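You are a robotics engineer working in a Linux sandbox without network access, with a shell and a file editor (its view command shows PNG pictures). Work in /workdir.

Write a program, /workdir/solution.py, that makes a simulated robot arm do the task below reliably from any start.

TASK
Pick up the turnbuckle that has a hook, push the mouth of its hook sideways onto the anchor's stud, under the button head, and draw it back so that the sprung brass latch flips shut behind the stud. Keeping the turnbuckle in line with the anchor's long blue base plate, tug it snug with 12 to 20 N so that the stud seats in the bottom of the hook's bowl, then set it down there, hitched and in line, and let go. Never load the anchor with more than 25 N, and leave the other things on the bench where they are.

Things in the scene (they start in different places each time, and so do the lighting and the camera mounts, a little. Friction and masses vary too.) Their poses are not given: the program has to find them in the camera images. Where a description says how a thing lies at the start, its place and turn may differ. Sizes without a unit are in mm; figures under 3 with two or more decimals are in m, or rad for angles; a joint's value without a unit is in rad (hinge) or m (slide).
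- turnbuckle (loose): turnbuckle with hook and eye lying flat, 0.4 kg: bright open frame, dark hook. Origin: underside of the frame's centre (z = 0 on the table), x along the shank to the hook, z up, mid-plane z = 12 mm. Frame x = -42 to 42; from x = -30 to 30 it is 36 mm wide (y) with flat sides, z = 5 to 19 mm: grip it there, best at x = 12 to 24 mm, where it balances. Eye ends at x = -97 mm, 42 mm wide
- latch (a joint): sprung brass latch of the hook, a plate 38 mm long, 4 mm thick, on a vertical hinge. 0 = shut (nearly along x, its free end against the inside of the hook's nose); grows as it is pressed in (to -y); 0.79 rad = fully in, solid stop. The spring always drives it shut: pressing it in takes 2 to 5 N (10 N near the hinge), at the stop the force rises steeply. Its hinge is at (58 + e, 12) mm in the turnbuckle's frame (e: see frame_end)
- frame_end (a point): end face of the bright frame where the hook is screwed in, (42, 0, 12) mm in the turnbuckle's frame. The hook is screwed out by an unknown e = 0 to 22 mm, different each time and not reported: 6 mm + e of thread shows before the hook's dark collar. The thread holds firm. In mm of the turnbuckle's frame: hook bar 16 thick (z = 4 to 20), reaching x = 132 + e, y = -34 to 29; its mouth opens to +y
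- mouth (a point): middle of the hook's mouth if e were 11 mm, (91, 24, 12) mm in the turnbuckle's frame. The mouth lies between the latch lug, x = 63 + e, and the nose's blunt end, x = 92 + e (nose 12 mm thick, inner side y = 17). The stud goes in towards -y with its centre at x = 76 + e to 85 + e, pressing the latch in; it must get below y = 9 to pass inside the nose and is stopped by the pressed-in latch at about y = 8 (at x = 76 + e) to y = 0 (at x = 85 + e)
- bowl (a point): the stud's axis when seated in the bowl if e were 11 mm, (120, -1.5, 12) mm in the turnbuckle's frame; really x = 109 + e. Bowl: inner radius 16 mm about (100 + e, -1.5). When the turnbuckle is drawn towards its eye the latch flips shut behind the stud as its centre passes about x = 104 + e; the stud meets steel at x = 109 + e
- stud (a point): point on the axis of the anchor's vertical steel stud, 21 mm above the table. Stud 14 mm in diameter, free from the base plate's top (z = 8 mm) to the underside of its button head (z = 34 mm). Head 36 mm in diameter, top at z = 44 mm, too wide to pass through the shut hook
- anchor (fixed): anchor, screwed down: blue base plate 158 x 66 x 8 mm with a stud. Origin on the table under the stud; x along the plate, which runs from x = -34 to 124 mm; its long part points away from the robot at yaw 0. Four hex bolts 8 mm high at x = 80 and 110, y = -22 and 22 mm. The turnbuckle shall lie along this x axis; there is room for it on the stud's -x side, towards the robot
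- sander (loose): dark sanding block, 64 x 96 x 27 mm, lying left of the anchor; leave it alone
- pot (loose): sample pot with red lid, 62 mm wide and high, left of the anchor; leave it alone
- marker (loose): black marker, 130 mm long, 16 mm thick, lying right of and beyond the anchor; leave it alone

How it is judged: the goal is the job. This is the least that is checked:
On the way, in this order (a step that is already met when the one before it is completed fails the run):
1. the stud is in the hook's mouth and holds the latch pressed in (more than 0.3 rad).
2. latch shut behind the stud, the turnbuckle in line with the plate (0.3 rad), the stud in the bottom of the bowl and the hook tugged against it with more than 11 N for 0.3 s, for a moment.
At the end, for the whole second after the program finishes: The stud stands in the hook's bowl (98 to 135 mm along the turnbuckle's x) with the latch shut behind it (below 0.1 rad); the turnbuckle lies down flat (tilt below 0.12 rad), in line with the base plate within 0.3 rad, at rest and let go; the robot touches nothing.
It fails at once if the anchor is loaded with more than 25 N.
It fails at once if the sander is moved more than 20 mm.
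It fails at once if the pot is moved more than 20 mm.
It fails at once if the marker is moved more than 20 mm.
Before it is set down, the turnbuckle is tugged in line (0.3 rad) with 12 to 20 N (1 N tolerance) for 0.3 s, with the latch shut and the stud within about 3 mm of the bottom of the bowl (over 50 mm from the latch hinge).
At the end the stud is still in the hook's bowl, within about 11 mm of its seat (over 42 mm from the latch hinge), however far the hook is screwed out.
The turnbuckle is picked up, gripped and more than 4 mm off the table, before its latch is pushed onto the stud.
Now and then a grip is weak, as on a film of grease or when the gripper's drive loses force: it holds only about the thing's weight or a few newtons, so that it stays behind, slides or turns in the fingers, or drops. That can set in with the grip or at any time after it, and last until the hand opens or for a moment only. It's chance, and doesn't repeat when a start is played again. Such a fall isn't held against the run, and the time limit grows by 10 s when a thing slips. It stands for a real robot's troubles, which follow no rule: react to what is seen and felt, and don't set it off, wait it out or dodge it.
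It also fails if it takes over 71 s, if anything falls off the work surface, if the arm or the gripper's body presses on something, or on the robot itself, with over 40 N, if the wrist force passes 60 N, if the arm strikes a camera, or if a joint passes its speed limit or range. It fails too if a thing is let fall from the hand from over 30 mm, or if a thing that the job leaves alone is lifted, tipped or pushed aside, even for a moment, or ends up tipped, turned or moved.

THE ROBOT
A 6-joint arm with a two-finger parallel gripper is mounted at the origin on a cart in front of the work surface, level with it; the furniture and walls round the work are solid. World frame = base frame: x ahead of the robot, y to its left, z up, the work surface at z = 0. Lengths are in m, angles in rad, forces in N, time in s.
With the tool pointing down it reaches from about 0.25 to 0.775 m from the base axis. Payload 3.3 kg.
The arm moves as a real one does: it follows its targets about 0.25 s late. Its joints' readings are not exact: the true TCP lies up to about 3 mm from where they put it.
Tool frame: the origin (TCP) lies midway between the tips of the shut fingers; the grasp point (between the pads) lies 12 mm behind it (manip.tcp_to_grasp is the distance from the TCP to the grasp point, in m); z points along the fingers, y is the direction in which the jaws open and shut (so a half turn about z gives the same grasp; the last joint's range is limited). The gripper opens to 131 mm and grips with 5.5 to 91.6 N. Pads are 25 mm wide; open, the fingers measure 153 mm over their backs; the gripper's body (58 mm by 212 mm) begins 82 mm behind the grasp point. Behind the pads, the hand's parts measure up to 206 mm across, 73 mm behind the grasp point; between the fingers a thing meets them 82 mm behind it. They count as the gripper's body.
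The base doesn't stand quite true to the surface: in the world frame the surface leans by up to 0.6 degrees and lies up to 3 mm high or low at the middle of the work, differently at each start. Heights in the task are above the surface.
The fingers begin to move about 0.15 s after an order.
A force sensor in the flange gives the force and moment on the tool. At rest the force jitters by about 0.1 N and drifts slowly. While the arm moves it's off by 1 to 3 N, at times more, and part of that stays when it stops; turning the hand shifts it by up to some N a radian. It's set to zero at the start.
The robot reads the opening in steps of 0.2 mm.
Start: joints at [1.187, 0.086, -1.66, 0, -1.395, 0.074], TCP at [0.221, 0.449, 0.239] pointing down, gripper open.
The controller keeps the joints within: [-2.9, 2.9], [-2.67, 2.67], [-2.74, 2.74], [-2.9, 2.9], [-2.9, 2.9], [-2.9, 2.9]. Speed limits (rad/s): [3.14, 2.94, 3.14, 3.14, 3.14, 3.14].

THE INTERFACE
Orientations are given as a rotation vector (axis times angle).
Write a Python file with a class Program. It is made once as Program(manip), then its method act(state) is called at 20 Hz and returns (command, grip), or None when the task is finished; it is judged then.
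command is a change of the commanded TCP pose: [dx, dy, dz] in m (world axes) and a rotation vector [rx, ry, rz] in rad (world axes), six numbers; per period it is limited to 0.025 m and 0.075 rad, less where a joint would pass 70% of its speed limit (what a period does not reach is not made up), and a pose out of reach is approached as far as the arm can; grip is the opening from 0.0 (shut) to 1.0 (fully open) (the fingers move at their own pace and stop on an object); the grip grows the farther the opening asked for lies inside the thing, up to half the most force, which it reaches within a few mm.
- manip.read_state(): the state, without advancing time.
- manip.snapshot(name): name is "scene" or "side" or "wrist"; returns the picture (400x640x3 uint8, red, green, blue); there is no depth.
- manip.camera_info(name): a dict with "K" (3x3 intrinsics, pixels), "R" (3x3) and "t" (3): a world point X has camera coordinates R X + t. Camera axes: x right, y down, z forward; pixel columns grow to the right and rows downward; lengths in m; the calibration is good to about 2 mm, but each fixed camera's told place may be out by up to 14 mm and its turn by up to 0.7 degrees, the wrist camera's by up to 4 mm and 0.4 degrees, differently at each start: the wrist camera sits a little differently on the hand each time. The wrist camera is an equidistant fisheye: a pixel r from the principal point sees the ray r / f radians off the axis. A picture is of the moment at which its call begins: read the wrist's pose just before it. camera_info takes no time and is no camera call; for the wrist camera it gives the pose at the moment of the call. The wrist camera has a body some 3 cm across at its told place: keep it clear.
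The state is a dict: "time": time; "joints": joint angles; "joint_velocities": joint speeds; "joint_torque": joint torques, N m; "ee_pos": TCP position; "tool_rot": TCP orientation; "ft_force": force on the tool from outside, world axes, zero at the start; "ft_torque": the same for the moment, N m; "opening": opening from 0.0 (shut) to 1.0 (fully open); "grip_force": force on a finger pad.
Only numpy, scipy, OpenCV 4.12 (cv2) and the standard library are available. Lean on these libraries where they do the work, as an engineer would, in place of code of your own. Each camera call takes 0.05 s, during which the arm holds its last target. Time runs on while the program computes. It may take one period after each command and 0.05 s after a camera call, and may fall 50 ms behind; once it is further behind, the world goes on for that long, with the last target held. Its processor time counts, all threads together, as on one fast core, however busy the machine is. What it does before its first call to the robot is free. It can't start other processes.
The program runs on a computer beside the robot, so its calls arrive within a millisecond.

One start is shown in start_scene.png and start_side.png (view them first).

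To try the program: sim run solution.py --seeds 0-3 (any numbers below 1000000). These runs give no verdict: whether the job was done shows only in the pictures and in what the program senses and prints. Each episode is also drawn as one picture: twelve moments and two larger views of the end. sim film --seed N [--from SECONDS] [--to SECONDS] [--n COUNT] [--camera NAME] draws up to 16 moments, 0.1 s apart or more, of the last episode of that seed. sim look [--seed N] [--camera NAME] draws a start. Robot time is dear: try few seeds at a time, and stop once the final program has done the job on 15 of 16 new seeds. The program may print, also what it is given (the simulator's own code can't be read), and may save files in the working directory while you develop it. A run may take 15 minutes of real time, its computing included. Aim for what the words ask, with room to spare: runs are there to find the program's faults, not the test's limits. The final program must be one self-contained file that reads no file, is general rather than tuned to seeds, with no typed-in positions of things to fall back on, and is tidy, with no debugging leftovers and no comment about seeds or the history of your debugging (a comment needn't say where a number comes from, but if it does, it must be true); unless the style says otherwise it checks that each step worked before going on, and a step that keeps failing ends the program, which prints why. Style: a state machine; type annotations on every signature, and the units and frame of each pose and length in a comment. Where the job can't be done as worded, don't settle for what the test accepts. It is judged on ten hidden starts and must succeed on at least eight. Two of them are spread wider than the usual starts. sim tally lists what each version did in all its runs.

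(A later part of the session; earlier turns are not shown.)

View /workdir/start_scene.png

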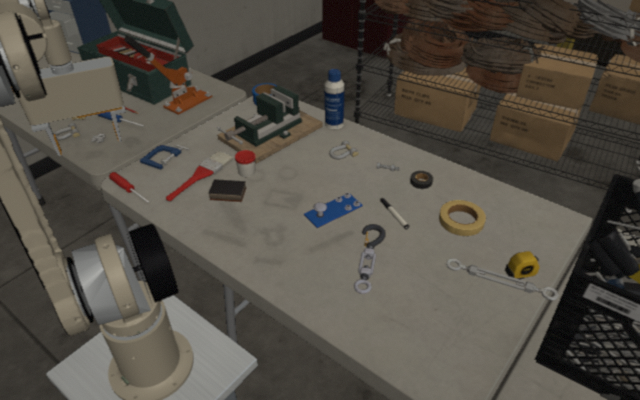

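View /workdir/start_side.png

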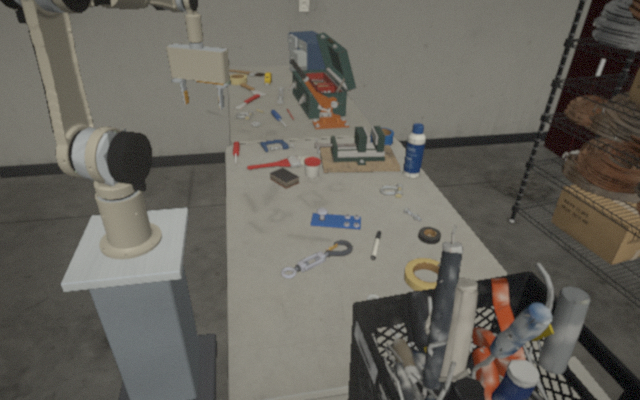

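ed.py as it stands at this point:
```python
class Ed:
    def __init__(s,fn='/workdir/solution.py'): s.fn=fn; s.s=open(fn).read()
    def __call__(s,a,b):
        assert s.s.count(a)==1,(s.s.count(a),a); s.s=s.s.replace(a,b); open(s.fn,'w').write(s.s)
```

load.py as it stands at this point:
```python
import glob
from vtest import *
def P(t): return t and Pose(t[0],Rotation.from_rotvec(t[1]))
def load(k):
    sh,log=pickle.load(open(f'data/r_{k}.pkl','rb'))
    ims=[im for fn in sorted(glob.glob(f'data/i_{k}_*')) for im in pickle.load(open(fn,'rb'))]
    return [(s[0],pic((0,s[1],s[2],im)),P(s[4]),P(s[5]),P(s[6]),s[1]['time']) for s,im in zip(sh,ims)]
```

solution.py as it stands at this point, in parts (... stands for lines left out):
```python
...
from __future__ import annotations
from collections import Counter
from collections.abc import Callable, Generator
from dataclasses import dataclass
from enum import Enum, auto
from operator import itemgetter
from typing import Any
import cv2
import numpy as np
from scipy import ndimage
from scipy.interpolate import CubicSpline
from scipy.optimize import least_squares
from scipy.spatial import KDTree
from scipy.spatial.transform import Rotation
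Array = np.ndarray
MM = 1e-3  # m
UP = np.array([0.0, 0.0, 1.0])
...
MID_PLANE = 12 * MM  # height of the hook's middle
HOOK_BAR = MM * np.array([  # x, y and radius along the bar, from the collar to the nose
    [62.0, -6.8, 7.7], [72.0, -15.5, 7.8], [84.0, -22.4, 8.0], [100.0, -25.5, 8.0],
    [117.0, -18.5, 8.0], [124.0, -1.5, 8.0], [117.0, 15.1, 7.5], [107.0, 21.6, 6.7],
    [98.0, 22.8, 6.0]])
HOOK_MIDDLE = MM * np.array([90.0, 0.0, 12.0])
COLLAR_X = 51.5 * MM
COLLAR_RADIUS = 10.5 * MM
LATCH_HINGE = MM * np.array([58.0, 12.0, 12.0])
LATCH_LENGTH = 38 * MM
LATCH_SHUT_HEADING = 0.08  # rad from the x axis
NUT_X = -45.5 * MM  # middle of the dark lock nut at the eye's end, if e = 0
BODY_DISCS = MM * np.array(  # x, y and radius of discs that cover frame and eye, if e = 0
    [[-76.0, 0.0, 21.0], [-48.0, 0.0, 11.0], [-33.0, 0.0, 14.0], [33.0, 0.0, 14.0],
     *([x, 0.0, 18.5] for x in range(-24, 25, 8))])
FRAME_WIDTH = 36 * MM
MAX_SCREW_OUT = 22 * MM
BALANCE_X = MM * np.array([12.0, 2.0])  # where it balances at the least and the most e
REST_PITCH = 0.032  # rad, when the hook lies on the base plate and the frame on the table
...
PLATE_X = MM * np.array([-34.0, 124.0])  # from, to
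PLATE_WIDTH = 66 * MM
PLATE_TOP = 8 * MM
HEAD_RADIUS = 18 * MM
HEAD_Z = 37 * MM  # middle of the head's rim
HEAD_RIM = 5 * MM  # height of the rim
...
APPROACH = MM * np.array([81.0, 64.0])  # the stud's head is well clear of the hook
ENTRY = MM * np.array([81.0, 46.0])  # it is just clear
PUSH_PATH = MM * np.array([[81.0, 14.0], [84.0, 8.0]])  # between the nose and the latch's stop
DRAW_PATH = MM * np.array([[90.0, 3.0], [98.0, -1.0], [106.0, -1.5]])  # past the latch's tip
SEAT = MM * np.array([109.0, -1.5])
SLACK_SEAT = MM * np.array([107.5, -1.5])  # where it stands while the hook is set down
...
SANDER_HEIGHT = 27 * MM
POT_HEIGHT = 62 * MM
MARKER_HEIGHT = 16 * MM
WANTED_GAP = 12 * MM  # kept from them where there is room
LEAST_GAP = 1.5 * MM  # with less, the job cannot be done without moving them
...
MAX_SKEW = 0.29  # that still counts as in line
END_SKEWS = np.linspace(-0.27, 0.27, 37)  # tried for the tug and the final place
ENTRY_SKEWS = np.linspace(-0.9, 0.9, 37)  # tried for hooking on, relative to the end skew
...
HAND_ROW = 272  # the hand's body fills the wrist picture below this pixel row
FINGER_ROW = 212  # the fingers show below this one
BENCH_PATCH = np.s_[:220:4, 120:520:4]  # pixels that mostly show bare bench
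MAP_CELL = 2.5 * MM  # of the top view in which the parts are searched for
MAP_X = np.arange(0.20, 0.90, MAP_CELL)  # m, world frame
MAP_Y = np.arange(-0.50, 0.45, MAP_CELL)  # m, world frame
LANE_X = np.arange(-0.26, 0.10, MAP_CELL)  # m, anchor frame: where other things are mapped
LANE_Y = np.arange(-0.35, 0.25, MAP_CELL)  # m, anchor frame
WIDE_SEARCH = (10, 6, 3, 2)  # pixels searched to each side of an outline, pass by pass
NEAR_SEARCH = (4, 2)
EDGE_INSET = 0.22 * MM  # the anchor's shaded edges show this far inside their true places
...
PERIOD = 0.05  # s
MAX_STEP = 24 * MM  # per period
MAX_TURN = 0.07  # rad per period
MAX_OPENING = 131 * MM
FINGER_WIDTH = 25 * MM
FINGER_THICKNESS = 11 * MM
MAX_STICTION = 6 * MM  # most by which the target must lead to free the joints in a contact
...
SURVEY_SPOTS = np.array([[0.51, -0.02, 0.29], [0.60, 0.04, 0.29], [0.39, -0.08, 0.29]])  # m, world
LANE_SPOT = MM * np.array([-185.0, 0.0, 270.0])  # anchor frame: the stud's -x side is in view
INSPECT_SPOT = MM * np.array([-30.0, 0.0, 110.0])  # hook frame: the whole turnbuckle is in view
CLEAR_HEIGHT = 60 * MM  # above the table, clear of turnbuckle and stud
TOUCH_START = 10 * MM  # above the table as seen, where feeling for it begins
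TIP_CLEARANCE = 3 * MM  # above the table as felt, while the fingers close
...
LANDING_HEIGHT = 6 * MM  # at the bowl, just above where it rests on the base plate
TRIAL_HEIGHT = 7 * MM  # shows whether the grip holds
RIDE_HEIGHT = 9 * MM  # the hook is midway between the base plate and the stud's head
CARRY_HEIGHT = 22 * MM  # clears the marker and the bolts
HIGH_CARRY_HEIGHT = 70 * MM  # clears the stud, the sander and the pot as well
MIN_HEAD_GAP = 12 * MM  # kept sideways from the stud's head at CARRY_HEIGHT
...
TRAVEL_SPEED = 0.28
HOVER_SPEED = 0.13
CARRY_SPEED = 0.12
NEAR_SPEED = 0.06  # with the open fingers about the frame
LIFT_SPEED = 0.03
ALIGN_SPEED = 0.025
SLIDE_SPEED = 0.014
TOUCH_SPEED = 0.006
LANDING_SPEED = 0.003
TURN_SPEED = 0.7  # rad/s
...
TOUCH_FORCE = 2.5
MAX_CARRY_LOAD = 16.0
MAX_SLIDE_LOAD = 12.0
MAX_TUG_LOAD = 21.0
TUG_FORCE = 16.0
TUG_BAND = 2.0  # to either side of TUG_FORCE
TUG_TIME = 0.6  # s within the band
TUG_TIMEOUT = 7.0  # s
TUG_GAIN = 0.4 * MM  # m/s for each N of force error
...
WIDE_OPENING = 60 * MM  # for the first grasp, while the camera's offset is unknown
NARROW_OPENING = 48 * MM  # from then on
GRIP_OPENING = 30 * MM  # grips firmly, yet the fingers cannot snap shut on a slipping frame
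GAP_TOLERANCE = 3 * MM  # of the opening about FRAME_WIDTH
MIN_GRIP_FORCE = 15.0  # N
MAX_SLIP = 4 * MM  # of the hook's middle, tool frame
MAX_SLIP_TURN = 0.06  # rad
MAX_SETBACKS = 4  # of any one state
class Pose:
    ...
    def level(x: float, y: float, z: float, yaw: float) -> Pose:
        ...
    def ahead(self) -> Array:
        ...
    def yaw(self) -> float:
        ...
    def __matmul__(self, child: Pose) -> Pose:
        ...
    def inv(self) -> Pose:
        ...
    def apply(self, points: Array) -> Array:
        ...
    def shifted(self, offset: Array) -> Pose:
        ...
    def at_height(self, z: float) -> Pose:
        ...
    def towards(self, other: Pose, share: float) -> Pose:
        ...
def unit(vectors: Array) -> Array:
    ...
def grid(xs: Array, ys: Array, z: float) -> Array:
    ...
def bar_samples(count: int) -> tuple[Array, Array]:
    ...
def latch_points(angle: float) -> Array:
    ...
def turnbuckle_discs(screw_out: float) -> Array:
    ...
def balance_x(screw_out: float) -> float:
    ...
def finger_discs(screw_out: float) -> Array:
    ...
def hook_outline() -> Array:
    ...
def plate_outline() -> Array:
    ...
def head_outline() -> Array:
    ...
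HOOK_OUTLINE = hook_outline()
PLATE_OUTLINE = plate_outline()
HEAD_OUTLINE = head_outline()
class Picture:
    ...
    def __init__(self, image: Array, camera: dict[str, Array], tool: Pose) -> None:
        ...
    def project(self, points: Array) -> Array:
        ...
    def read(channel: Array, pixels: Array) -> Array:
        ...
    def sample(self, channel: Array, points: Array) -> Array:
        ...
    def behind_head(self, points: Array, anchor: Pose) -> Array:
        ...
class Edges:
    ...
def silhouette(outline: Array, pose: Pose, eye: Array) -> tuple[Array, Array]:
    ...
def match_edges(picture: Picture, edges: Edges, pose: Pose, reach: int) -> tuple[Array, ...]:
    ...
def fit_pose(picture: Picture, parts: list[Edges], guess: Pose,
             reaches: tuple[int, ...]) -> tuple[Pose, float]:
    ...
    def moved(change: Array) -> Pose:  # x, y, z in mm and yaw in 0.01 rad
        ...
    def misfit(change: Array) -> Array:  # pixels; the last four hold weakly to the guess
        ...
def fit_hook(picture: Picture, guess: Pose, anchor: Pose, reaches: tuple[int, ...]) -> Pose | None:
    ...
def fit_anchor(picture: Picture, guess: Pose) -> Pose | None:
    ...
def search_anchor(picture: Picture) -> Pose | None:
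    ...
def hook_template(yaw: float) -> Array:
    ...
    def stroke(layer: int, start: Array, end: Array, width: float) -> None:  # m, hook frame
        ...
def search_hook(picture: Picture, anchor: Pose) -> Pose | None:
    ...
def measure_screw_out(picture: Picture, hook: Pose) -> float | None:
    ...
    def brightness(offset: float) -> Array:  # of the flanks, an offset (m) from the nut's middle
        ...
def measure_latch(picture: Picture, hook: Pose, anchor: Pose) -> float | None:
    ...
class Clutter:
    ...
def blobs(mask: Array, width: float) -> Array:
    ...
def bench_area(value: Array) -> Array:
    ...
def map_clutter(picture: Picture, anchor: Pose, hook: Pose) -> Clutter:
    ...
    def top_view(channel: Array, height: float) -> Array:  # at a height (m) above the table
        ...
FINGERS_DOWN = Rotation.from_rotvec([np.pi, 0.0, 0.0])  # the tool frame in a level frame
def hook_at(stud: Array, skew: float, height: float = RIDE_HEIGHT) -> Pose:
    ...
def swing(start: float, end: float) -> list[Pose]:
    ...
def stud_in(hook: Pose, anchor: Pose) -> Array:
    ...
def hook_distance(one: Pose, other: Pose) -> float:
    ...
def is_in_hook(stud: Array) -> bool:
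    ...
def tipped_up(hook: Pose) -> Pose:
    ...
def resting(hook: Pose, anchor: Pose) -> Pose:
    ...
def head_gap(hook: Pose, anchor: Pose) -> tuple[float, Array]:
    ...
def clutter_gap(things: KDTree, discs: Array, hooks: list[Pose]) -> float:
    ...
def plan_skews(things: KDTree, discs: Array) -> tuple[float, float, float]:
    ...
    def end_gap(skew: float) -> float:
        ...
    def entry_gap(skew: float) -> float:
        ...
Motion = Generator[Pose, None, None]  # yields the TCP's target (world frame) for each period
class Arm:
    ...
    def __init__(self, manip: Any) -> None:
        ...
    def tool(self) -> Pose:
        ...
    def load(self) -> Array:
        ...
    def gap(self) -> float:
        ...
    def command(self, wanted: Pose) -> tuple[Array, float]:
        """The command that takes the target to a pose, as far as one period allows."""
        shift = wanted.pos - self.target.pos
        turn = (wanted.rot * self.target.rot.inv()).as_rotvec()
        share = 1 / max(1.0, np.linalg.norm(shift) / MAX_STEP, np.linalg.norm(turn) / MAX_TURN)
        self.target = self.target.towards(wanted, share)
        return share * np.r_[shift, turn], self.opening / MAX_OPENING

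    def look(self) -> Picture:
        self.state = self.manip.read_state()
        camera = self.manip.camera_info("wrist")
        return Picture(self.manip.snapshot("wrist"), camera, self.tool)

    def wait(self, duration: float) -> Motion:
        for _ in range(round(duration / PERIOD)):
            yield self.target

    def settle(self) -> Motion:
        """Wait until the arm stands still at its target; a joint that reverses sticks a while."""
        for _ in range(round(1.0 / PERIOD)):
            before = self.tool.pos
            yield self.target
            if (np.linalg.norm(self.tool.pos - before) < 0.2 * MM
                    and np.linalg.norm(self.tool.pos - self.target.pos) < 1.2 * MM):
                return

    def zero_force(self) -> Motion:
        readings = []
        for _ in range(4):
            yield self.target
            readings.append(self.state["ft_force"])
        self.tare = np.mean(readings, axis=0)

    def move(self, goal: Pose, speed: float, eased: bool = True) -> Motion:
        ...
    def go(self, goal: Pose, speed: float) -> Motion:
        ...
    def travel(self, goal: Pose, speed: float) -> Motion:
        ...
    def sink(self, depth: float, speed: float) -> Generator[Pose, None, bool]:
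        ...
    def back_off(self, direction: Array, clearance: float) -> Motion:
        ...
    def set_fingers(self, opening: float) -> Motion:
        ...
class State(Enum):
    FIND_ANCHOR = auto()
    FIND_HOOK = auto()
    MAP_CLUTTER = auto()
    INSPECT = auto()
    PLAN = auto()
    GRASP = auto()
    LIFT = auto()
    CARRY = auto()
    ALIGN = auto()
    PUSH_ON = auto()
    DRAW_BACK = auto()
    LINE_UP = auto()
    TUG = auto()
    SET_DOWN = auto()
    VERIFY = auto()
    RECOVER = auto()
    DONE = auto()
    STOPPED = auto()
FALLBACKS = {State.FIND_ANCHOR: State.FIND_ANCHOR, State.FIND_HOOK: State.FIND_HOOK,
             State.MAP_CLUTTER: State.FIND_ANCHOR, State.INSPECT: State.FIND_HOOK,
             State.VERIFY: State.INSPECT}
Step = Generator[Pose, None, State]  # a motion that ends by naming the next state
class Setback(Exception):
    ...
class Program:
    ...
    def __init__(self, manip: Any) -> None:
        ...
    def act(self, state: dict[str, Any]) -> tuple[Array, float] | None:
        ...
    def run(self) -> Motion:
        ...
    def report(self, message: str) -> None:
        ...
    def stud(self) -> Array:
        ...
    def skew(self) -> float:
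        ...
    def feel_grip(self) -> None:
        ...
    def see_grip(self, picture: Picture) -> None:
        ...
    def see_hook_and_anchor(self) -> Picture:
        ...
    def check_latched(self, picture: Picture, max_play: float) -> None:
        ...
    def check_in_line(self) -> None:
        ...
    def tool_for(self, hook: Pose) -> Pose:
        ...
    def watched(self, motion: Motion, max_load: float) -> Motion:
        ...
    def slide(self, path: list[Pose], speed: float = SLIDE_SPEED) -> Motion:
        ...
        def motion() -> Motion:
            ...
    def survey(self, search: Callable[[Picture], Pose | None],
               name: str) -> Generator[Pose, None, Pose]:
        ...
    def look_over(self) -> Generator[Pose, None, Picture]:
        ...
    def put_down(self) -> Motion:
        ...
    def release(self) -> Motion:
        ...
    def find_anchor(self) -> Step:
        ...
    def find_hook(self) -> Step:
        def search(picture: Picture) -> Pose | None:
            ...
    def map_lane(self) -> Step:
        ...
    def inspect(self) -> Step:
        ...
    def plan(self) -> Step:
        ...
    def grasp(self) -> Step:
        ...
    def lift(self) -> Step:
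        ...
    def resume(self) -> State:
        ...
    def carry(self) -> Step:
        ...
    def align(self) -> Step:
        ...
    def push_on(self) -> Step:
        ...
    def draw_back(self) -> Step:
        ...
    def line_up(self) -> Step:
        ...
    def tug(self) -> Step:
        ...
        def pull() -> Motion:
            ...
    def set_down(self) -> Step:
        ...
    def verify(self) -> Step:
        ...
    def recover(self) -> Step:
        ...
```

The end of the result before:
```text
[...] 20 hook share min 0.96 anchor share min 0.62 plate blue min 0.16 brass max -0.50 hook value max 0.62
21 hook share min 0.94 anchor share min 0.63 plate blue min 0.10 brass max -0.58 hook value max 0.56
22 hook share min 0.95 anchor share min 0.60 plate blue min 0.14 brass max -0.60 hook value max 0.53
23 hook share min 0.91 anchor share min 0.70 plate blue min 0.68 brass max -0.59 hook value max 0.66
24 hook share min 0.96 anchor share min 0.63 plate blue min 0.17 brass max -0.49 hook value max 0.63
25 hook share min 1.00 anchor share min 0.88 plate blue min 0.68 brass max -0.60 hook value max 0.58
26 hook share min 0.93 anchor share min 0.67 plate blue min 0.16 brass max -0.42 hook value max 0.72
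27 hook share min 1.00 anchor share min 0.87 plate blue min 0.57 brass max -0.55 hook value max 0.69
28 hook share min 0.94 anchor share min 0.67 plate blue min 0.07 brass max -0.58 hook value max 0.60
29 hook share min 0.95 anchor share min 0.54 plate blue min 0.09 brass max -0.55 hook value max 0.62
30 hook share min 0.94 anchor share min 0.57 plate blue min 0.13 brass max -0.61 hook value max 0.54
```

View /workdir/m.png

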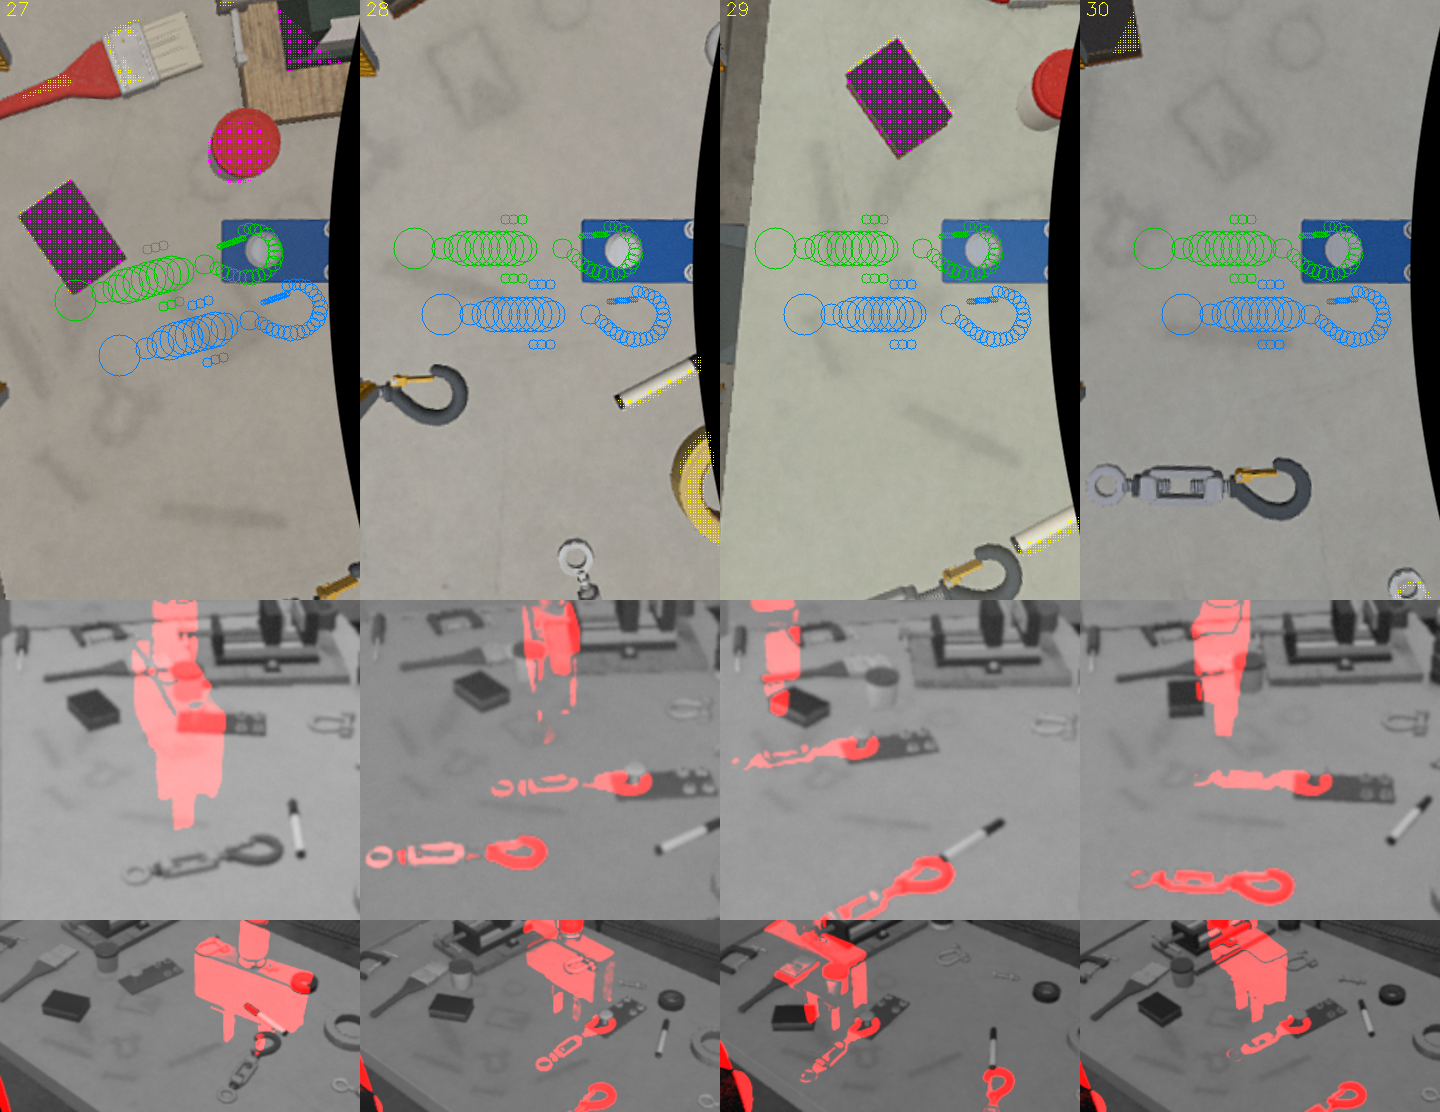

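```bash
cd /workdir; sed -n 1,150p solution.py; echo ......; sed -n '/^class State/,$p' solution.py | head -330; awk 'length>100' solution.py; python3 -m pyflakes solution.py 2>&1 | head
```

```bash
cd /workdir; sed -n '/    def grasp/,$p' solution.py; python3 - <<'E'
import ast,re
src=open('solution.py').read(); t=ast.parse(src)
for n in ast.walk(t):
    if isinstance(n,ast.Lambda): print('lambda',n.lineno)
    if isinstance(n,ast.FunctionDef):
        if n.returns is None or any(a.annotation is None and a.arg!='self' for a in n.args.args): print('unannotated',n.name)
        if len(re.findall(r'\b'+n.name+r'\b',src))<2: print('unused',n.name)
for c in set(re.findall(r'^([A-Z_]+) =',src,re.M)):
    if len(re.findall(r'\b'+c+r'\b',src))<2: print('unused',c)
E
```

```text
"""Hitch the hook turnbuckle to the anchor's stud, tug it snug and set it down.

The wrist camera finds both parts by fitting their outlines to its pictures. The hook is
steered by its place relative to the stud in one and the same picture, so that errors of the
camera mount and of the joint readings cancel. The force sensor finds the table, guards the
moves and regulates the tug. If other things crowd the anchor, the turnbuckle is skewed about
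the stud to miss them. When a step fails, as when the grip slips, the turnbuckle is put down
and taken afresh, and the job goes on from wherever the stud then stands.

Lengths are in m (written as multiples of MM), angles in rad, forces in N and times in s.
Frames:
  world   the robot's base: x ahead, y left, z up.
  tool    at the TCP: z along the fingers, y along the jaws; the camera is on its +x side.
  hook    the turnbuckle's frame moved along x by the screw-out e, so that the hook's shape
          does not depend on e: x towards the hook, mouth to +y, z = 0 at the underside.
  anchor  on the table under the stud: x along the base plate, z up.
"""

from __future__ import annotations

from collections import Counter
from collections.abc import Callable, Generator
from dataclasses import dataclass
from enum import Enum, auto
from operator import itemgetter
from typing import Any

import cv2
import numpy as np
from scipy import ndimage
from scipy.interpolate import CubicSpline
from scipy.optimize import least_squares
from scipy.spatial import KDTree
from scipy.spatial.transform import Rotation

Array = np.ndarray
MM = 1e-3  # m
UP = np.array([0.0, 0.0, 1.0])

# The turnbuckle: m, hook frame.
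MID_PLANE = 12 * MM  # height of the hook's middle
HOOK_BAR = MM * np.array([  # x, y and radius along the bar, from the collar to the nose
    [62.0, -6.8, 7.7], [72.0, -15.5, 7.8], [84.0, -22.4, 8.0], [100.0, -25.5, 8.0],
    [117.0, -18.5, 8.0], [124.0, -1.5, 8.0], [117.0, 15.1, 7.5], [107.0, 21.6, 6.7],
    [98.0, 22.8, 6.0]])
HOOK_MIDDLE = MM * np.array([90.0, 0.0, 12.0])
COLLAR_X = 51.5 * MM
COLLAR_RADIUS = 10.5 * MM
LATCH_HINGE = MM * np.array([58.0, 12.0, 12.0])
LATCH_LENGTH = 38 * MM
LATCH_SHUT_HEADING = 0.08  # rad from the x axis
NUT_X = -45.5 * MM  # middle of the dark lock nut at the eye's end, if e = 0
BODY_DISCS = MM * np.array(  # x, y and radius of discs that cover frame and eye, if e = 0
    [[-76.0, 0.0, 21.0], [-48.0, 0.0, 11.0], [-33.0, 0.0, 14.0], [33.0, 0.0, 14.0],
     *([x, 0.0, 18.5] for x in range(-24, 25, 8))])
FRAME_WIDTH = 36 * MM
MAX_SCREW_OUT = 22 * MM
BALANCE_X = MM * np.array([12.0, 2.0])  # where it balances at the least and the most e
REST_PITCH = 0.032  # rad, when the hook lies on the base plate and the frame on the table

# The anchor: m, anchor frame.
PLATE_X = MM * np.array([-34.0, 124.0])  # from, to
PLATE_WIDTH = 66 * MM
PLATE_TOP = 8 * MM
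HEAD_RADIUS = 18 * MM
HEAD_Z = 37 * MM  # middle of the head's rim
HEAD_RIM = 5 * MM  # height of the rim

# The stud's way into the hook: x, y in m, hook frame.
APPROACH = MM * np.array([81.0, 64.0])  # the stud's head is well clear of the hook
ENTRY = MM * np.array([81.0, 46.0])  # it is just clear
PUSH_PATH = MM * np.array([[81.0, 14.0], [84.0, 8.0]])  # between the nose and the latch's stop
DRAW_PATH = MM * np.array([[90.0, 3.0], [98.0, -1.0], [106.0, -1.5]])  # past the latch's tip
SEAT = MM * np.array([109.0, -1.5])
SLACK_SEAT = MM * np.array([107.5, -1.5])  # where it stands while the hook is set down

# The things to be left alone.
SANDER_HEIGHT = 27 * MM
POT_HEIGHT = 62 * MM
MARKER_HEIGHT = 16 * MM
WANTED_GAP = 12 * MM  # kept from them where there is room
LEAST_GAP = 1.5 * MM  # with less, the job cannot be done without moving them
# The skew is the turnbuckle's yaw in the anchor frame: rad.
MAX_SKEW = 0.29  # that still counts as in line
END_SKEWS = np.linspace(-0.27, 0.27, 37)  # tried for the tug and the final place
ENTRY_SKEWS = np.linspace(-0.9, 0.9, 37)  # tried for hooking on, relative to the end skew

# Perception.
HAND_ROW = 272  # the hand's body fills the wrist picture below this pixel row
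FINGER_ROW = 212  # the fingers show below this one
BENCH_PATCH = np.s_[:220:4, 120:520:4]  # pixels that mostly show bare bench
MAP_CELL = 2.5 * MM  # of the top view in which the parts are searched for
MAP_X = np.arange(0.20, 0.90, MAP_CELL)  # m, world frame
MAP_Y = np.arange(-0.50, 0.45, MAP_CELL)  # m, world frame
LANE_X = np.arange(-0.26, 0.10, MAP_CELL)  # m, anchor frame: where other things are mapped
LANE_Y = np.arange(-0.35, 0.25, MAP_CELL)  # m, anchor frame
WIDE_SEARCH = (10, 6, 3, 2)  # pixels searched to each side of an outline, pass by pass
NEAR_SEARCH = (4, 2)
EDGE_INSET = 0.22 * MM  # the anchor's shaded edges show this far inside their true places

# The robot.
PERIOD = 0.05  # s
MAX_STEP = 24 * MM  # per period
MAX_TURN = 0.07  # rad per period
MAX_OPENING = 131 * MM
FINGER_WIDTH = 25 * MM
FINGER_THICKNESS = 11 * MM
MAX_STICTION = 6 * MM  # most by which the target must lead to free the joints in a contact

# Places of the TCP.
SURVEY_SPOTS = np.array([[0.51, -0.02, 0.29], [0.60, 0.04, 0.29], [0.39, -0.08, 0.29]])  # m, world
LANE_SPOT = MM * np.array([-185.0, 0.0, 270.0])  # anchor frame: the stud's -x side is in view
INSPECT_SPOT = MM * np.array([-30.0, 0.0, 110.0])  # hook frame: the whole turnbuckle is in view
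CLEAR_HEIGHT = 60 * MM  # above the table, clear of turnbuckle and stud
TOUCH_START = 10 * MM  # above the table as seen, where feeling for it begins
TIP_CLEARANCE = 3 * MM  # above the table as felt, while the fingers close

# Heights of the turnbuckle's underside above the table.
LANDING_HEIGHT = 6 * MM  # at the bowl, just above where it rests on the base plate
TRIAL_HEIGHT = 7 * MM  # shows whether the grip holds
RIDE_HEIGHT = 9 * MM  # the hook is midway between the base plate and the stud's head
CARRY_HEIGHT = 22 * MM  # clears the marker and the bolts
HIGH_CARRY_HEIGHT = 70 * MM  # clears the stud, the sander and the pot as well
MIN_HEAD_GAP = 12 * MM  # kept sideways from the stud's head at CARRY_HEIGHT

# Speeds: m/s.
TRAVEL_SPEED = 0.28
HOVER_SPEED = 0.13
CARRY_SPEED = 0.12
NEAR_SPEED = 0.06  # with the open fingers about the frame
LIFT_SPEED = 0.03
ALIGN_SPEED = 0.025
SLIDE_SPEED = 0.014
TOUCH_SPEED = 0.006
LANDING_SPEED = 0.003
TURN_SPEED = 0.7  # rad/s

# Forces: N.
TOUCH_FORCE = 2.5
MAX_CARRY_LOAD = 16.0
MAX_SLIDE_LOAD = 12.0
MAX_TUG_LOAD = 21.0
TUG_FORCE = 16.0
TUG_BAND = 2.0  # to either side of TUG_FORCE
TUG_TIME = 0.6  # s within the band
TUG_TIMEOUT = 7.0  # s
TUG_GAIN = 0.4 * MM  # m/s for each N of force error

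# The grip.
WIDE_OPENING = 60 * MM  # for the first grasp, while the camera's offset is unknown
......
class State(Enum):
    FIND_ANCHOR = auto()
    FIND_HOOK = auto()
    MAP_CLUTTER = auto()
    INSPECT = auto()
    PLAN = auto()
    GRASP = auto()
    LIFT = auto()
    CARRY = auto()
    ALIGN = auto()
    PUSH_ON = auto()
    DRAW_BACK = auto()
    LINE_UP = auto()
    TUG = auto()
    SET_DOWN = auto()
    VERIFY = auto()
    RECOVER = auto()
    DONE = auto()
    STOPPED = auto()


# Where a failed state leads; from any other it is RECOVER.
FALLBACKS = {State.FIND_ANCHOR: State.FIND_ANCHOR, State.FIND_HOOK: State.FIND_HOOK,
             State.MAP_CLUTTER: State.FIND_ANCHOR, State.INSPECT: State.FIND_HOOK,
             State.VERIFY: State.INSPECT}

Step = Generator[Pose, None, State]  # a motion that ends by naming the next state


class Setback(Exception):
    """A step did not work; the message says why."""


class Program:
    """The state machine: each state checks its own result, or raises a Setback."""

    anchor: Pose  # world frame, as last seen
    hook: Pose  # world frame, as last seen
    held: Pose  # the hook in the tool frame, as last seen
    gripped: Pose  # the hook in the tool frame when the fingers closed
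    clutter: Clutter  # anchor frame
    screw_out: float  # m
    footprint: Array  # discs that cover turnbuckle and fingers: x, y, radius in m, hook frame
    entry_skew: float  # rad, while hooking on
    end_skew: float  # rad, for the tug and the final place
    grasp_level: float  # m, world z of the TCP when the fingers closed

    def __init__(self, manip: Any) -> None:
        self.arm = Arm(manip)
        self.planned = False
        self.holding = False
        self.tugged = False
        self.straddle = WIDE_OPENING  # m, opening about the frame
        self.jaw_offset = 0.0  # m, hook frame: y at which the camera puts a centred TCP
        self.steps: dict[State, Callable[[], Step]] = {
            State.FIND_ANCHOR: self.find_anchor, State.FIND_HOOK: self.find_hook,
            State.MAP_CLUTTER: self.map_lane, State.INSPECT: self.inspect, State.PLAN: self.plan,
            State.GRASP: self.grasp, State.LIFT: self.lift, State.CARRY: self.carry,
            State.ALIGN: self.align, State.PUSH_ON: self.push_on, State.DRAW_BACK: self.draw_back,
            State.LINE_UP: self.line_up, State.TUG: self.tug, State.SET_DOWN: self.set_down,
            State.VERIFY: self.verify, State.RECOVER: self.recover}
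        self.targets = self.run()

    def act(self, state: dict[str, Any]) -> tuple[Array, float] | None:
        self.arm.state = state
        target = next(self.targets, None)
        return None if target is None else self.arm.command(target)

    def run(self) -> Motion:
        state = State.FIND_ANCHOR
        setbacks: Counter[State] = Counter()
        while state not in (State.DONE, State.STOPPED):
            try:
                state = yield from self.steps[state]()
            except Setback as setback:
                self.report(f"{state.name} failed: {setback}")
                setbacks[state] += 1
                if setbacks[state] < MAX_SETBACKS:
                    state = FALLBACKS.get(state, State.RECOVER)
                else:
                    self.report(f"stopping, {state.name} keeps failing: {setback}")
                    yield from self.put_down()
                    yield from self.release()
                    state = State.STOPPED

    def report(self, message: str) -> None:
        print(f"{self.arm.state['time']:5.1f} s  {message}")

    @property
    def stud(self) -> Array:
        """The stud's x, y (m, hook frame), as last seen."""
        return stud_in(self.hook, self.anchor)

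    @property
    def skew(self) -> float:
        """The turnbuckle's yaw (rad, anchor frame), as last seen."""
        return (self.anchor.inv() @ self.hook).yaw

    # ---- checks

    def feel_grip(self) -> None:
        """A Setback unless the pads press firmly on the frame's flat sides."""
        if abs(self.arm.gap - FRAME_WIDTH) > GAP_TOLERANCE:
            raise Setback(f"the pads are {self.arm.gap / MM:.0f} mm apart, not on the frame")
        if self.arm.state["grip_force"] < MIN_GRIP_FORCE:
            raise Setback(f"the grip presses with only {self.arm.state['grip_force']:.0f} N")

    def see_grip(self, picture: Picture) -> None:
        """Update the held hook's pose from a picture; a Setback if it has slipped."""
        hook = fit_hook(picture, picture.tool @ self.held, self.anchor, NEAR_SEARCH)
        if hook is None:
            raise Setback("the hook is no longer where it was held")
        self.hook, self.held = hook, picture.tool.inv() @ hook
        slip = hook_distance(self.held, self.gripped)
        if slip > MAX_SLIP or (self.held.rot * self.gripped.rot.inv()).magnitude() > MAX_SLIP_TURN:
            raise Setback(f"the hook has slipped {slip / MM:.0f} mm in the fingers")

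    def see_hook_and_anchor(self) -> Picture:
        """Update the held hook's pose and the anchor's from one picture."""
        picture = self.arm.look()
        anchor = fit_anchor(picture, self.anchor)
        if anchor is None:
            raise Setback("the anchor is not where it was seen")
        self.anchor = anchor
        self.see_grip(picture)
        return picture

    def check_latched(self, picture: Picture, max_play: float) -> None:
        """A Setback unless the latch is shut and the stud within a play (m) of its seat."""
        play = np.linalg.norm(self.stud - SEAT)
        latch = measure_latch(picture, self.hook, self.anchor)
        if play > max_play:
            raise Setback(f"the stud is {play / MM:.0f} mm from its seat")
        if latch is None or latch > 0.1:
            raise Setback("the latch is not seen shut")

    def check_in_line(self) -> None:
        if abs(self.skew) > MAX_SKEW or abs(self.skew - self.end_skew) > 0.12:
            raise Setback("the turnbuckle is out of line with the base plate")

    # ---- motions

    def tool_for(self, hook: Pose) -> Pose:
        """The TCP pose that puts the held hook at a pose. Both in the world frame."""
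        return hook @ self.held.inv()

    def watched(self, motion: Motion, max_load: float) -> Motion:
        """Run a motion with the turnbuckle in hand, watching the force (N) and the grip."""
        for count, target in enumerate(motion, 1):
            load = np.linalg.norm(self.arm.load)
            if load > max_load:
                yield self.arm.tool  # take back the target's lead
                raise Setback(f"met an unexpected force of {load:.0f} N")
            self.feel_grip()
            yield target
            if count % 4 == 0:
                self.see_grip(self.arm.look())

    def slide(self, path: list[Pose], speed: float = SLIDE_SPEED) -> Motion:
        """Move the held hook through poses (anchor frame), the TCP at a speed (m/s)."""
        def motion() -> Motion:
            for hook in path:
                goal = self.tool_for(self.anchor @ hook)
                yield from self.arm.move(goal, speed, eased=False)
            yield from self.arm.settle()

        yield from self.watched(motion(), MAX_SLIDE_LOAD)

    def survey(self, search: Callable[[Picture], Pose | None],
               name: str) -> Generator[Pose, None, Pose]:
        """Look down on the bench from high above until a search gives a pose (world frame)."""
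        for spot in SURVEY_SPOTS:
            yield from self.arm.travel(Pose(spot, FINGERS_DOWN), TRAVEL_SPEED)
            pose = search(self.arm.look())
            if pose is not None:
                return pose
        raise Setback(f"cannot see the {name}")

    def look_over(self) -> Generator[Pose, None, Picture]:
        """Hover squarely over the lying turnbuckle; update its pose, and the anchor's if near."""
        for _ in range(3):
            expected = Pose.level(*self.hook.pos, self.hook.yaw)
            yield from self.arm.travel(expected @ Pose(INSPECT_SPOT, FINGERS_DOWN), TRAVEL_SPEED)
            picture = self.arm.look()
            if np.linalg.norm(expected.apply(HOOK_MIDDLE) - self.anchor.pos) < 0.12:
                self.anchor = fit_anchor(picture, self.anchor) or self.anchor
            hook = (fit_hook(picture, expected, self.anchor, WIDE_SEARCH)
                    or search_hook(picture, self.anchor))
            hook = hook and fit_hook(picture, resting(hook, self.anchor), self.anchor, NEAR_SEARCH)
            if hook is None:
                break
            self.hook = hook
            if np.linalg.norm(hook.pos - expected.pos) < 15 * MM:
                return picture
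        raise Setback("the hook is not where it was last seen")

    def put_down(self) -> Motion:
        """Lower whatever is still in the fingers until it is borne."""
        arm = self.arm
        yield from arm.settle()
        if self.holding and arm.gap > GRIP_OPENING + MM:
            slow_zone = PLATE_TOP + 4 * MM  # above the grasp level, where it may meet the plate
            if not (yield from arm.sink(arm.target.pos[2] - self.grasp_level - slow_zone,
                                        SLIDE_SPEED)):
                yield from arm.sink(slow_zone + TIP_CLEARANCE, TOUCH_SPEED)

    def release(self) -> Motion:
        """Open the fingers and raise them clear."""
        arm = self.arm
        if self.holding:
            self.hook = (arm.tool @ self.held).at_height(self.grasp_level - TIP_CLEARANCE)
            self.holding = False
        yield from arm.set_fingers(self.straddle)
        yield from arm.move(arm.target.shifted(CLEAR_HEIGHT * UP), NEAR_SPEED)

    # ---- states

    def find_anchor(self) -> Step:
        self.anchor = yield from self.survey(search_anchor, "anchor")
        return State.FIND_HOOK

    def find_hook(self) -> Step:
        def search(picture: Picture) -> Pose | None:
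            return search_hook(picture, self.anchor)

        self.hook = yield from self.survey(search, "hook")
        return State.INSPECT if self.planned else State.MAP_CLUTTER

    def map_lane(self) -> Step:
        """See from straight above what lies about the place where the turnbuckle is to go."""
        yield from self.arm.travel(self.anchor @ Pose(LANE_SPOT, FINGERS_DOWN), TRAVEL_SPEED)
        picture = self.arm.look()
        anchor = fit_anchor(picture, self.anchor)
        if anchor is None:
            raise Setback("the anchor is not where it was seen")
        self.anchor, self.clutter = anchor, map_clutter(picture, anchor, self.hook)
        return State.INSPECT

    def inspect(self) -> Step:
        """Measure the turnbuckle from close by."""
        self.arm.opening = self.straddle
        picture = yield from self.look_over()
        if self.planned:
            return State.GRASP
        screw_out = measure_screw_out(picture, self.hook)
        if screw_out is None:
            raise Setback("cannot see the turnbuckle's lock nut")
        self.screw_out = screw_out
        return State.PLAN

    def plan(self) -> Step:
        """Choose the skews at which neither turnbuckle nor fingers touch the other things."""
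        self.footprint = np.vstack([turnbuckle_discs(self.screw_out), finger_discs(self.screw_out)])
        self.entry_skew, self.end_skew, gap = plan_skews(self.clutter.every, self.footprint)
        yield self.arm.target
        if gap < LEAST_GAP:
            self.report("stopping: the turnbuckle cannot be hitched in line with the base plate "
                        "without moving something that must be left alone")
            return State.STOPPED
        self.report(f"hooking on at {self.entry_skew:+.2f} rad and tugging at {self.end_skew:+.2f} "
                    f"rad to the base plate, at least {gap / MM:.0f} mm clear of other things")
        self.planned = True
        return State.GRASP

    def grasp(self) -> Step:
        """Straddle the frame where it balances, feel for the table, and close just above it."""
        arm = self.arm
        self.tugged = False
        on_frame = np.array([balance_x(self.screw_out), self.jaw_offset, 0.0])  # m, hook frame
        spot = self.hook @ Pose(on_frame, FINGERS_DOWN)  # world frame
        yield from arm.move(spot.shifted(CLEAR_HEIGHT * UP), HOVER_SPEED)
        yield from arm.go(spot.shifted(TOUCH_START * UP), NEAR_SPEED)
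        yield from arm.zero_force()
        if not (yield from arm.sink(2.2 * TOUCH_START, TOUCH_SPEED)):
            raise Setback("the fingers did not find the table")
        yield from arm.back_off(UP, TIP_CLEARANCE)
        self.grasp_level = arm.tool.pos[2]
        yield from arm.set_fingers(GRIP_OPENING)
        self.feel_grip()
        picture = arm.look()
        hook = fit_hook(picture, self.hook, self.anchor, WIDE_SEARCH)
        if hook is None:
            raise Setback("cannot see the hook in the hand")
        self.hook = hook
        self.held = self.gripped = picture.tool.inv() @ hook
        self.jaw_offset, self.straddle = self.held.inv().pos[1], NARROW_OPENING
        self.holding = True
        return State.LIFT

    def lift(self) -> Step:
        """Raise the turnbuckle; close to the stud, no higher than fits under its head."""
        arm = self.arm
        if head_gap(self.hook, self.anchor)[0] < MIN_HEAD_GAP:
            self.see_hook_and_anchor()
            raised = Pose.level(*self.hook.pos[:2], self.anchor.pos[2] + RIDE_HEIGHT, self.hook.yaw)
            yield from self.watched(arm.go(self.tool_for(raised), SLIDE_SPEED), MAX_SLIDE_LOAD)
            yield from arm.zero_force()
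            self.see_hook_and_anchor()
            if is_in_hook(self.stud):
                return self.resume()
            gap, away = head_gap(self.hook, self.anchor)
            clear = arm.target.shifted((1.5 * MIN_HEAD_GAP - gap) * away)
            yield from self.watched(arm.go(clear, SLIDE_SPEED), MAX_SLIDE_LOAD)
        else:  # a first short lift, which leaves the pads on the frame if it stays behind
            trial = arm.target.at_height(self.grasp_level + TRIAL_HEIGHT)
            yield from self.watched(arm.go(trial, LIFT_SPEED), MAX_SLIDE_LOAD)
            self.see_grip(arm.look())
        aloft = arm.target.at_height(self.grasp_level + CARRY_HEIGHT)
        yield from self.watched(arm.go(aloft, LIFT_SPEED), MAX_SLIDE_LOAD)
        yield from arm.zero_force()
        self.see_grip(arm.look())
        return State.CARRY

    def resume(self) -> State:
        """The state that goes on from where the stud already stands in the hook."""
        x, y = self.stud
        if x > SEAT[0] - 7 * MM:
            return State.LINE_UP
        past_nose = x > DRAW_PATH[0, 0] and y < PUSH_PATH[0, 1]
        return State.DRAW_BACK if past_nose or y < 5 * MM else State.PUSH_ON

    def carry(self) -> Step:
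        """Bring the hook's mouth beside the stud: low, unless something tall is in the way."""
        start = self.arm.target
        goal = self.tool_for(self.anchor @ hook_at(APPROACH, self.entry_skew))
        goal = goal.at_height(start.pos[2])
        hooks = [start.towards(goal, share) @ self.held for share in np.linspace(0.04, 1, 25)]
        route = [goal]
        if (min(head_gap(hook, self.anchor)[0] for hook in hooks) < MIN_HEAD_GAP
                or clutter_gap(self.clutter.tall, self.footprint,
```

```text
    def grasp(self) -> Step:
        """Straddle the frame where it balances, feel for the table, and close just above it."""
        arm = self.arm
        self.tugged = False
        on_frame = np.array([balance_x(self.screw_out), self.jaw_offset, 0.0])  # m, hook frame
        spot = self.hook @ Pose(on_frame, FINGERS_DOWN)  # world frame
        yield from arm.move(spot.shifted(CLEAR_HEIGHT * UP), HOVER_SPEED)
        yield from arm.go(spot.shifted(TOUCH_START * UP), NEAR_SPEED)
        yield from arm.zero_force()
        if not (yield from arm.sink(2.2 * TOUCH_START, TOUCH_SPEED)):
            raise Setback("the fingers did not find the table")
        yield from arm.back_off(UP, TIP_CLEARANCE)
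        self.grasp_level = arm.tool.pos[2]
        yield from arm.set_fingers(GRIP_OPENING)
        self.feel_grip()
        picture = arm.look()
        hook = fit_hook(picture, self.hook, self.anchor, WIDE_SEARCH)
        if hook is None:
            raise Setback("cannot see the hook in the hand")
        self.hook = hook
        self.held = self.gripped = picture.tool.inv() @ hook
        self.jaw_offset, self.straddle = self.held.inv().pos[1], NARROW_OPENING
        self.holding = True
        return State.LIFT

    def lift(self) -> Step:
        """Raise the turnbuckle; close to the stud, no higher than fits under its head."""
        arm = self.arm
        if head_gap(self.hook, self.anchor)[0] < MIN_HEAD_GAP:
            self.see_hook_and_anchor()
            raised = Pose.level(*self.hook.pos[:2], self.anchor.pos[2] + RIDE_HEIGHT, self.hook.yaw)
            yield from self.watched(arm.go(self.tool_for(raised), SLIDE_SPEED), MAX_SLIDE_LOAD)
            yield from arm.zero_force()
            self.see_hook_and_anchor()
            if is_in_hook(self.stud):
                return self.resume()
            gap, away = head_gap(self.hook, self.anchor)
            clear = arm.target.shifted((1.5 * MIN_HEAD_GAP - gap) * away)
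            yield from self.watched(arm.go(clear, SLIDE_SPEED), MAX_SLIDE_LOAD)
        else:  # a first short lift, which leaves the pads on the frame if it stays behind
            trial = arm.target.at_height(self.grasp_level + TRIAL_HEIGHT)
            yield from self.watched(arm.go(trial, LIFT_SPEED), MAX_SLIDE_LOAD)
            self.see_grip(arm.look())
        aloft = arm.target.at_height(self.grasp_level + CARRY_HEIGHT)
        yield from self.watched(arm.go(aloft, LIFT_SPEED), MAX_SLIDE_LOAD)
        yield from arm.zero_force()
        self.see_grip(arm.look())
        return State.CARRY

    def resume(self) -> State:
        """The state that goes on from where the stud already stands in the hook."""
        x, y = self.stud
        if x > SEAT[0] - 7 * MM:
            return State.LINE_UP
        past_nose = x > DRAW_PATH[0, 0] and y < PUSH_PATH[0, 1]
        return State.DRAW_BACK if past_nose or y < 5 * MM else State.PUSH_ON

    def carry(self) -> Step:
        """Bring the hook's mouth beside the stud: low, unless something tall is in the way."""
        start = self.arm.target
        goal = self.tool_for(self.anchor @ hook_at(APPROACH, self.entry_skew))
        goal = goal.at_height(start.pos[2])
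        hooks = [start.towards(goal, share) @ self.held for share in np.linspace(0.04, 1, 25)]
        route = [goal]
        if (min(head_gap(hook, self.anchor)[0] for hook in hooks) < MIN_HEAD_GAP
                or clutter_gap(self.clutter.tall, self.footprint,
                               [self.anchor.inv() @ hook for hook in hooks]) < WANTED_GAP):
            high = self.grasp_level + HIGH_CARRY_HEIGHT
            route = [start.at_height(high), goal.at_height(high), goal]
        for pose in route:
            yield from self.watched(self.arm.go(pose, CARRY_SPEED), MAX_CARRY_LOAD)
        return State.ALIGN

    def align(self) -> Step:
        """Servo the hook until its mouth faces the free part of the stud."""
        for _ in range(5):
            yield from self.arm.zero_force()
            self.see_hook_and_anchor()
            goal = self.anchor @ hook_at(ENTRY, self.entry_skew)
            if hook_distance(self.hook, goal) < 1.8 * MM:
                return State.PUSH_ON
            yield from self.watched(self.arm.go(self.tool_for(goal), ALIGN_SPEED), MAX_SLIDE_LOAD)
        raise Setback("the hook does not come to rest beside the stud")

    def push_on(self) -> Step:
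        """Push the mouth sideways onto the stud until the latch is well pressed in."""
        y = self.stud[1]
        lead_in = [np.array([ENTRY[0], y]), PUSH_PATH[0]] if y > PUSH_PATH[0, 1] else []
        yield from self.slide([hook_at(stud, self.entry_skew) for stud in [*lead_in, PUSH_PATH[1]]])
        self.see_hook_and_anchor()
        miss = np.linalg.norm(self.stud - PUSH_PATH[1])
        if miss > 4 * MM:
            raise Setback(f"the stud is {miss / MM:.0f} mm from its place in the mouth")
        return State.DRAW_BACK

    def draw_back(self) -> Step:
        """Draw the hook back until the latch has flipped shut behind the stud."""
        ahead = DRAW_PATH[DRAW_PATH[:, 0] > self.stud[0]]
        yield from self.slide([hook_at(stud, self.entry_skew) for stud in ahead])
        self.check_latched(self.see_hook_and_anchor(), 6 * MM)
        return State.LINE_UP

    def line_up(self) -> Step:
        """Turn the turnbuckle about the stud into line, the stud free just short of its seat."""
        for _ in range(3):
            yield from self.slide(swing(self.skew, self.end_skew), ALIGN_SPEED)
            picture = self.see_hook_and_anchor()
            if np.linalg.norm(self.stud - DRAW_PATH[-1]) < 1.8 * MM:
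                self.check_latched(picture, 6 * MM)
                self.check_in_line()
                return State.TUG
        raise Setback("the stud does not come to stand free in the bowl")

    def tug(self) -> Step:
        """Pull towards the eye until the force has stayed in its band long enough."""
        arm = self.arm
        along = self.hook.ahead

        def pull() -> Motion:
            in_band = 0.0  # s
            for _ in range(round(TUG_TIMEOUT / PERIOD)):
                error = (arm.load - TUG_FORCE * along) * [1, 1, 0]
                in_band = in_band + PERIOD if abs(error @ along) < TUG_BAND else 0.0
                if in_band > TUG_TIME:
                    return
                yield arm.target.shifted(TUG_GAIN * PERIOD * error)
            raise Setback("the pull does not settle in its band")

        yield from arm.zero_force()
        yield from self.watched(pull(), MAX_TUG_LOAD)
        force = arm.load @ along
        self.check_latched(self.see_hook_and_anchor(), 2.5 * MM)
        self.check_in_line()
        self.tugged = True
        self.report(f"tugged snug with {force:.1f} N")
        return State.SET_DOWN

    def set_down(self) -> Step:
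        """Ease off, tip the turnbuckle as it will lie, lower it until it is borne, and let go."""
        arm = self.arm
        yield from arm.back_off(self.hook.ahead, SEAT[0] - SLACK_SEAT[0])
        for height in (RIDE_HEIGHT, LANDING_HEIGHT):  # the joints break loose before it lands
            lying = tipped_up(self.anchor @ hook_at(SLACK_SEAT, self.end_skew, height))
            yield from self.watched(arm.go(self.tool_for(lying), SLIDE_SPEED), MAX_SLIDE_LOAD)
        if not (yield from arm.sink(LANDING_HEIGHT + 3 * MM, LANDING_SPEED)):
            raise Setback("the turnbuckle did not land")
        yield from self.release()
        return State.VERIFY

    def verify(self) -> Step:
        """Look at the result from above."""
        picture = yield from self.look_over()
        self.check_latched(picture, 6 * MM)
        self.check_in_line()
        self.report("the turnbuckle lies hitched and in line")
        return State.DONE

    def recover(self) -> Step:
        """Put the turnbuckle down and let go, to see afresh how it lies."""
        yield from self.put_down()
        yield from self.release()
        return State.VERIFY if self.tugged else State.INSPECT
unused __matmul__
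unused act
```

```bash
cd /workdir; python3 - <<'E'
from ed import Ed
rep=Ed()
rep('''                setbacks[state] += 1
''','''                setbacks[state] += 1
                yield from self.arm.halt()
''')
rep('''    def wait(self, duration: float) -> Motion:
''','''    def halt(self) -> Motion:
        """Stop where the TCP is; a rise is let finish, so as not to come back down on anything."""
        yield self.tool.at_height(max(self.tool.pos[2], self.target.pos[2]))

    def wait(self, duration: float) -> Motion:
        """Hold the target for a duration (s)."""
''')
rep('''NEAR_SEARCH = (4, 2)
''','''NEAR_SEARCH = (4, 2)
GRASP_SEARCH = (16, *WIDE_SEARCH)  # the closing fingers shift the turnbuckle
''')
rep("hook = fit_hook(picture, self.hook, self.anchor, WIDE_SEARCH)\n        if hook is None:\n            raise Setback(\"cannot see the hook in","hook = fit_hook(picture, self.hook, self.anchor, GRASP_SEARCH)\n        if hook is None:\n            raise Setback(\"cannot see the hook in")
rep('''        self.report("the turnbuckle lies hitched and in line")
''','''        self.report(f"done: latched, the stud {np.linalg.norm(self.stud - SEAT) / MM:.1f} mm from "
                    f"its seat, {self.skew:+.2f} rad to the base plate")
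''')
rep('''    def check_in_line(self) -> None:
''','''    def check_in_line(self) -> None:
        """A Setback unless the turnbuckle is in line with the base plate, as planned."""
''')
rep('''    def find_anchor(self) -> Step:
''','''    def find_anchor(self) -> Step:
        """Find the anchor's base plate on the bench."""
''')
rep('''    def find_hook(self) -> Step:
''','''    def find_hook(self) -> Step:
        """Find the turnbuckle by its hook."""
''')
rep('''    def look(self) -> Picture:
''','''    def look(self) -> Picture:
        """Take a wrist picture; this holds the target for one period."""
''')
rep('''    def zero_force(self) -> Motion:
''','''    def zero_force(self) -> Motion:
        """Take the present force as the tare."""
''')
rep('''    def run(self) -> Motion:
''','''    def run(self) -> Motion:
        """Step through the states until the job is done or has to be stopped."""
''')
rep("# The things to be left alone.\n","# The things to be left alone: m, heights above the table and sideways gaps.\n")
rep("# Places of the TCP.\n","# Places of the TCP: m.\n")
rep("underside above the table.\n","underside above the table: m.\n")
rep("# The grip.\n","# The grip: openings between the pads in m.\n")
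rep("# The skew is the","\n# The skew is the")
s=open('solution.py').read().replace('MAP_CLUTTER','MAP_LANE'); open('solution.py','w').write(s)
E
awk 'length>100' solution.py; python3 - <<'E'
from load import *
rng=np.random.default_rng(0)
for mag in (5,7,9):
    ok=n=0
    for k in (19,20,22,23,26,28,29):
        st,p,h,a,held,t=[s for s in load(k) if s[0]=='GRASP'][0]; ref=fit_hook(p,h,a,GRASP_SEARCH)
        for ang in np.linspace(0,6.28,8,endpoint=False):
            g=ref@Pose.level(mag*MM*np.cos(ang)*.3,mag*MM*np.sign(np.sin(ang)+.01),rng.uniform(-3,3)*MM,rng.uniform(-.015,.015)); r=fit_hook(p,g,a,GRASP_SEARCH); n+=1; ok+= r is not None and hook_distance(r,ref)<.5*MM
    print(mag,ok,n)
E
cp solution.py final_v1.py; sim run solution.py --seeds 500-503
```

```text
5 56 56
7 56 56
9 56 56
seed 500: ran (35.6 s, 0.25 s of it while the program computed)
  peaks (forces smoothed over 0.04 s; joint_speed as a share of its limit): {'wrist_N': 17.16, 'joint_speed': 0.34}
  printed:
      6.8 s  hooking on at +0.00 rad and tugging at +0.00 rad to the base plate, at least 12 mm clear of other things
     28.9 s  tugged snug with 15.3 N
     34.2 s  done: latched, the stud 1.5 mm from its seat, +0.00 rad to the base plate
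seed 501: ran (38.17 s, 0.27 s of it while the program computed)
  peaks (forces smoothed over 0.04 s; joint_speed as a share of its limit): {'wrist_N': 16.7, 'joint_speed': 0.32}
  printed:
      6.5 s  hooking on at -0.45 rad and tugging at +0.00 rad to the base plate, at least 12 mm clear of other things
     31.4 s  tugged snug with 15.2 N
     36.8 s  done: latched, the stud 1.6 mm from its seat, +0.00 rad to the base plate
seed 502: ran (55.96 s, 0.26 s of it while the program computed)
  peaks (forces smoothed over 0.04 s; joint_speed as a share of its limit): {'wrist_N': 16.88, 'joint_speed': 0.37}
  printed:
      7.6 s  hooking on at +0.00 rad and tugging at +0.00 rad to the base plate, at least 12 mm clear of other things
     12.7 s  LIFT failed: the hook has slipped 7 mm in the fingers
     21.6 s  LIFT failed: the hook has slipped 10 mm in the fingers
     48.7 s  tugged snug with 14.9 N
     54.6 s  done: latched, the stud 1.8 mm from its seat, -0.01 rad to the base plate
seed 503: stopped at 25.89 s: the force at the wrist passed 60 N (25.89 s, 0.28 s of it while the program computed)
  peaks (forces smoothed over 0.04 s; joint_speed as a share of its limit): {'wrist_N': 61.16, 'joint_speed': 0.31}
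  printed:
      8.5 s  hooking on at +0.00 rad and tugging at +0.00 rad to the base plate, at least 12 mm clear of other things
     14.1 s  LIFT failed: the hook has slipped 6 mm in the fingers
     23.6 s  LIFT failed: the hook has slipped 7 mm in the fingers
seed 500 drawn, picture: /workdir/pics/film_39_500.png
seed 501 drawn, picture: /workdir/pics/film_39_501.png
seed 502 drawn, picture: /workdir/pics/film_39_502.png
seed 503 drawn, picture: /workdir/pics/film_39_503.png
4 run
```

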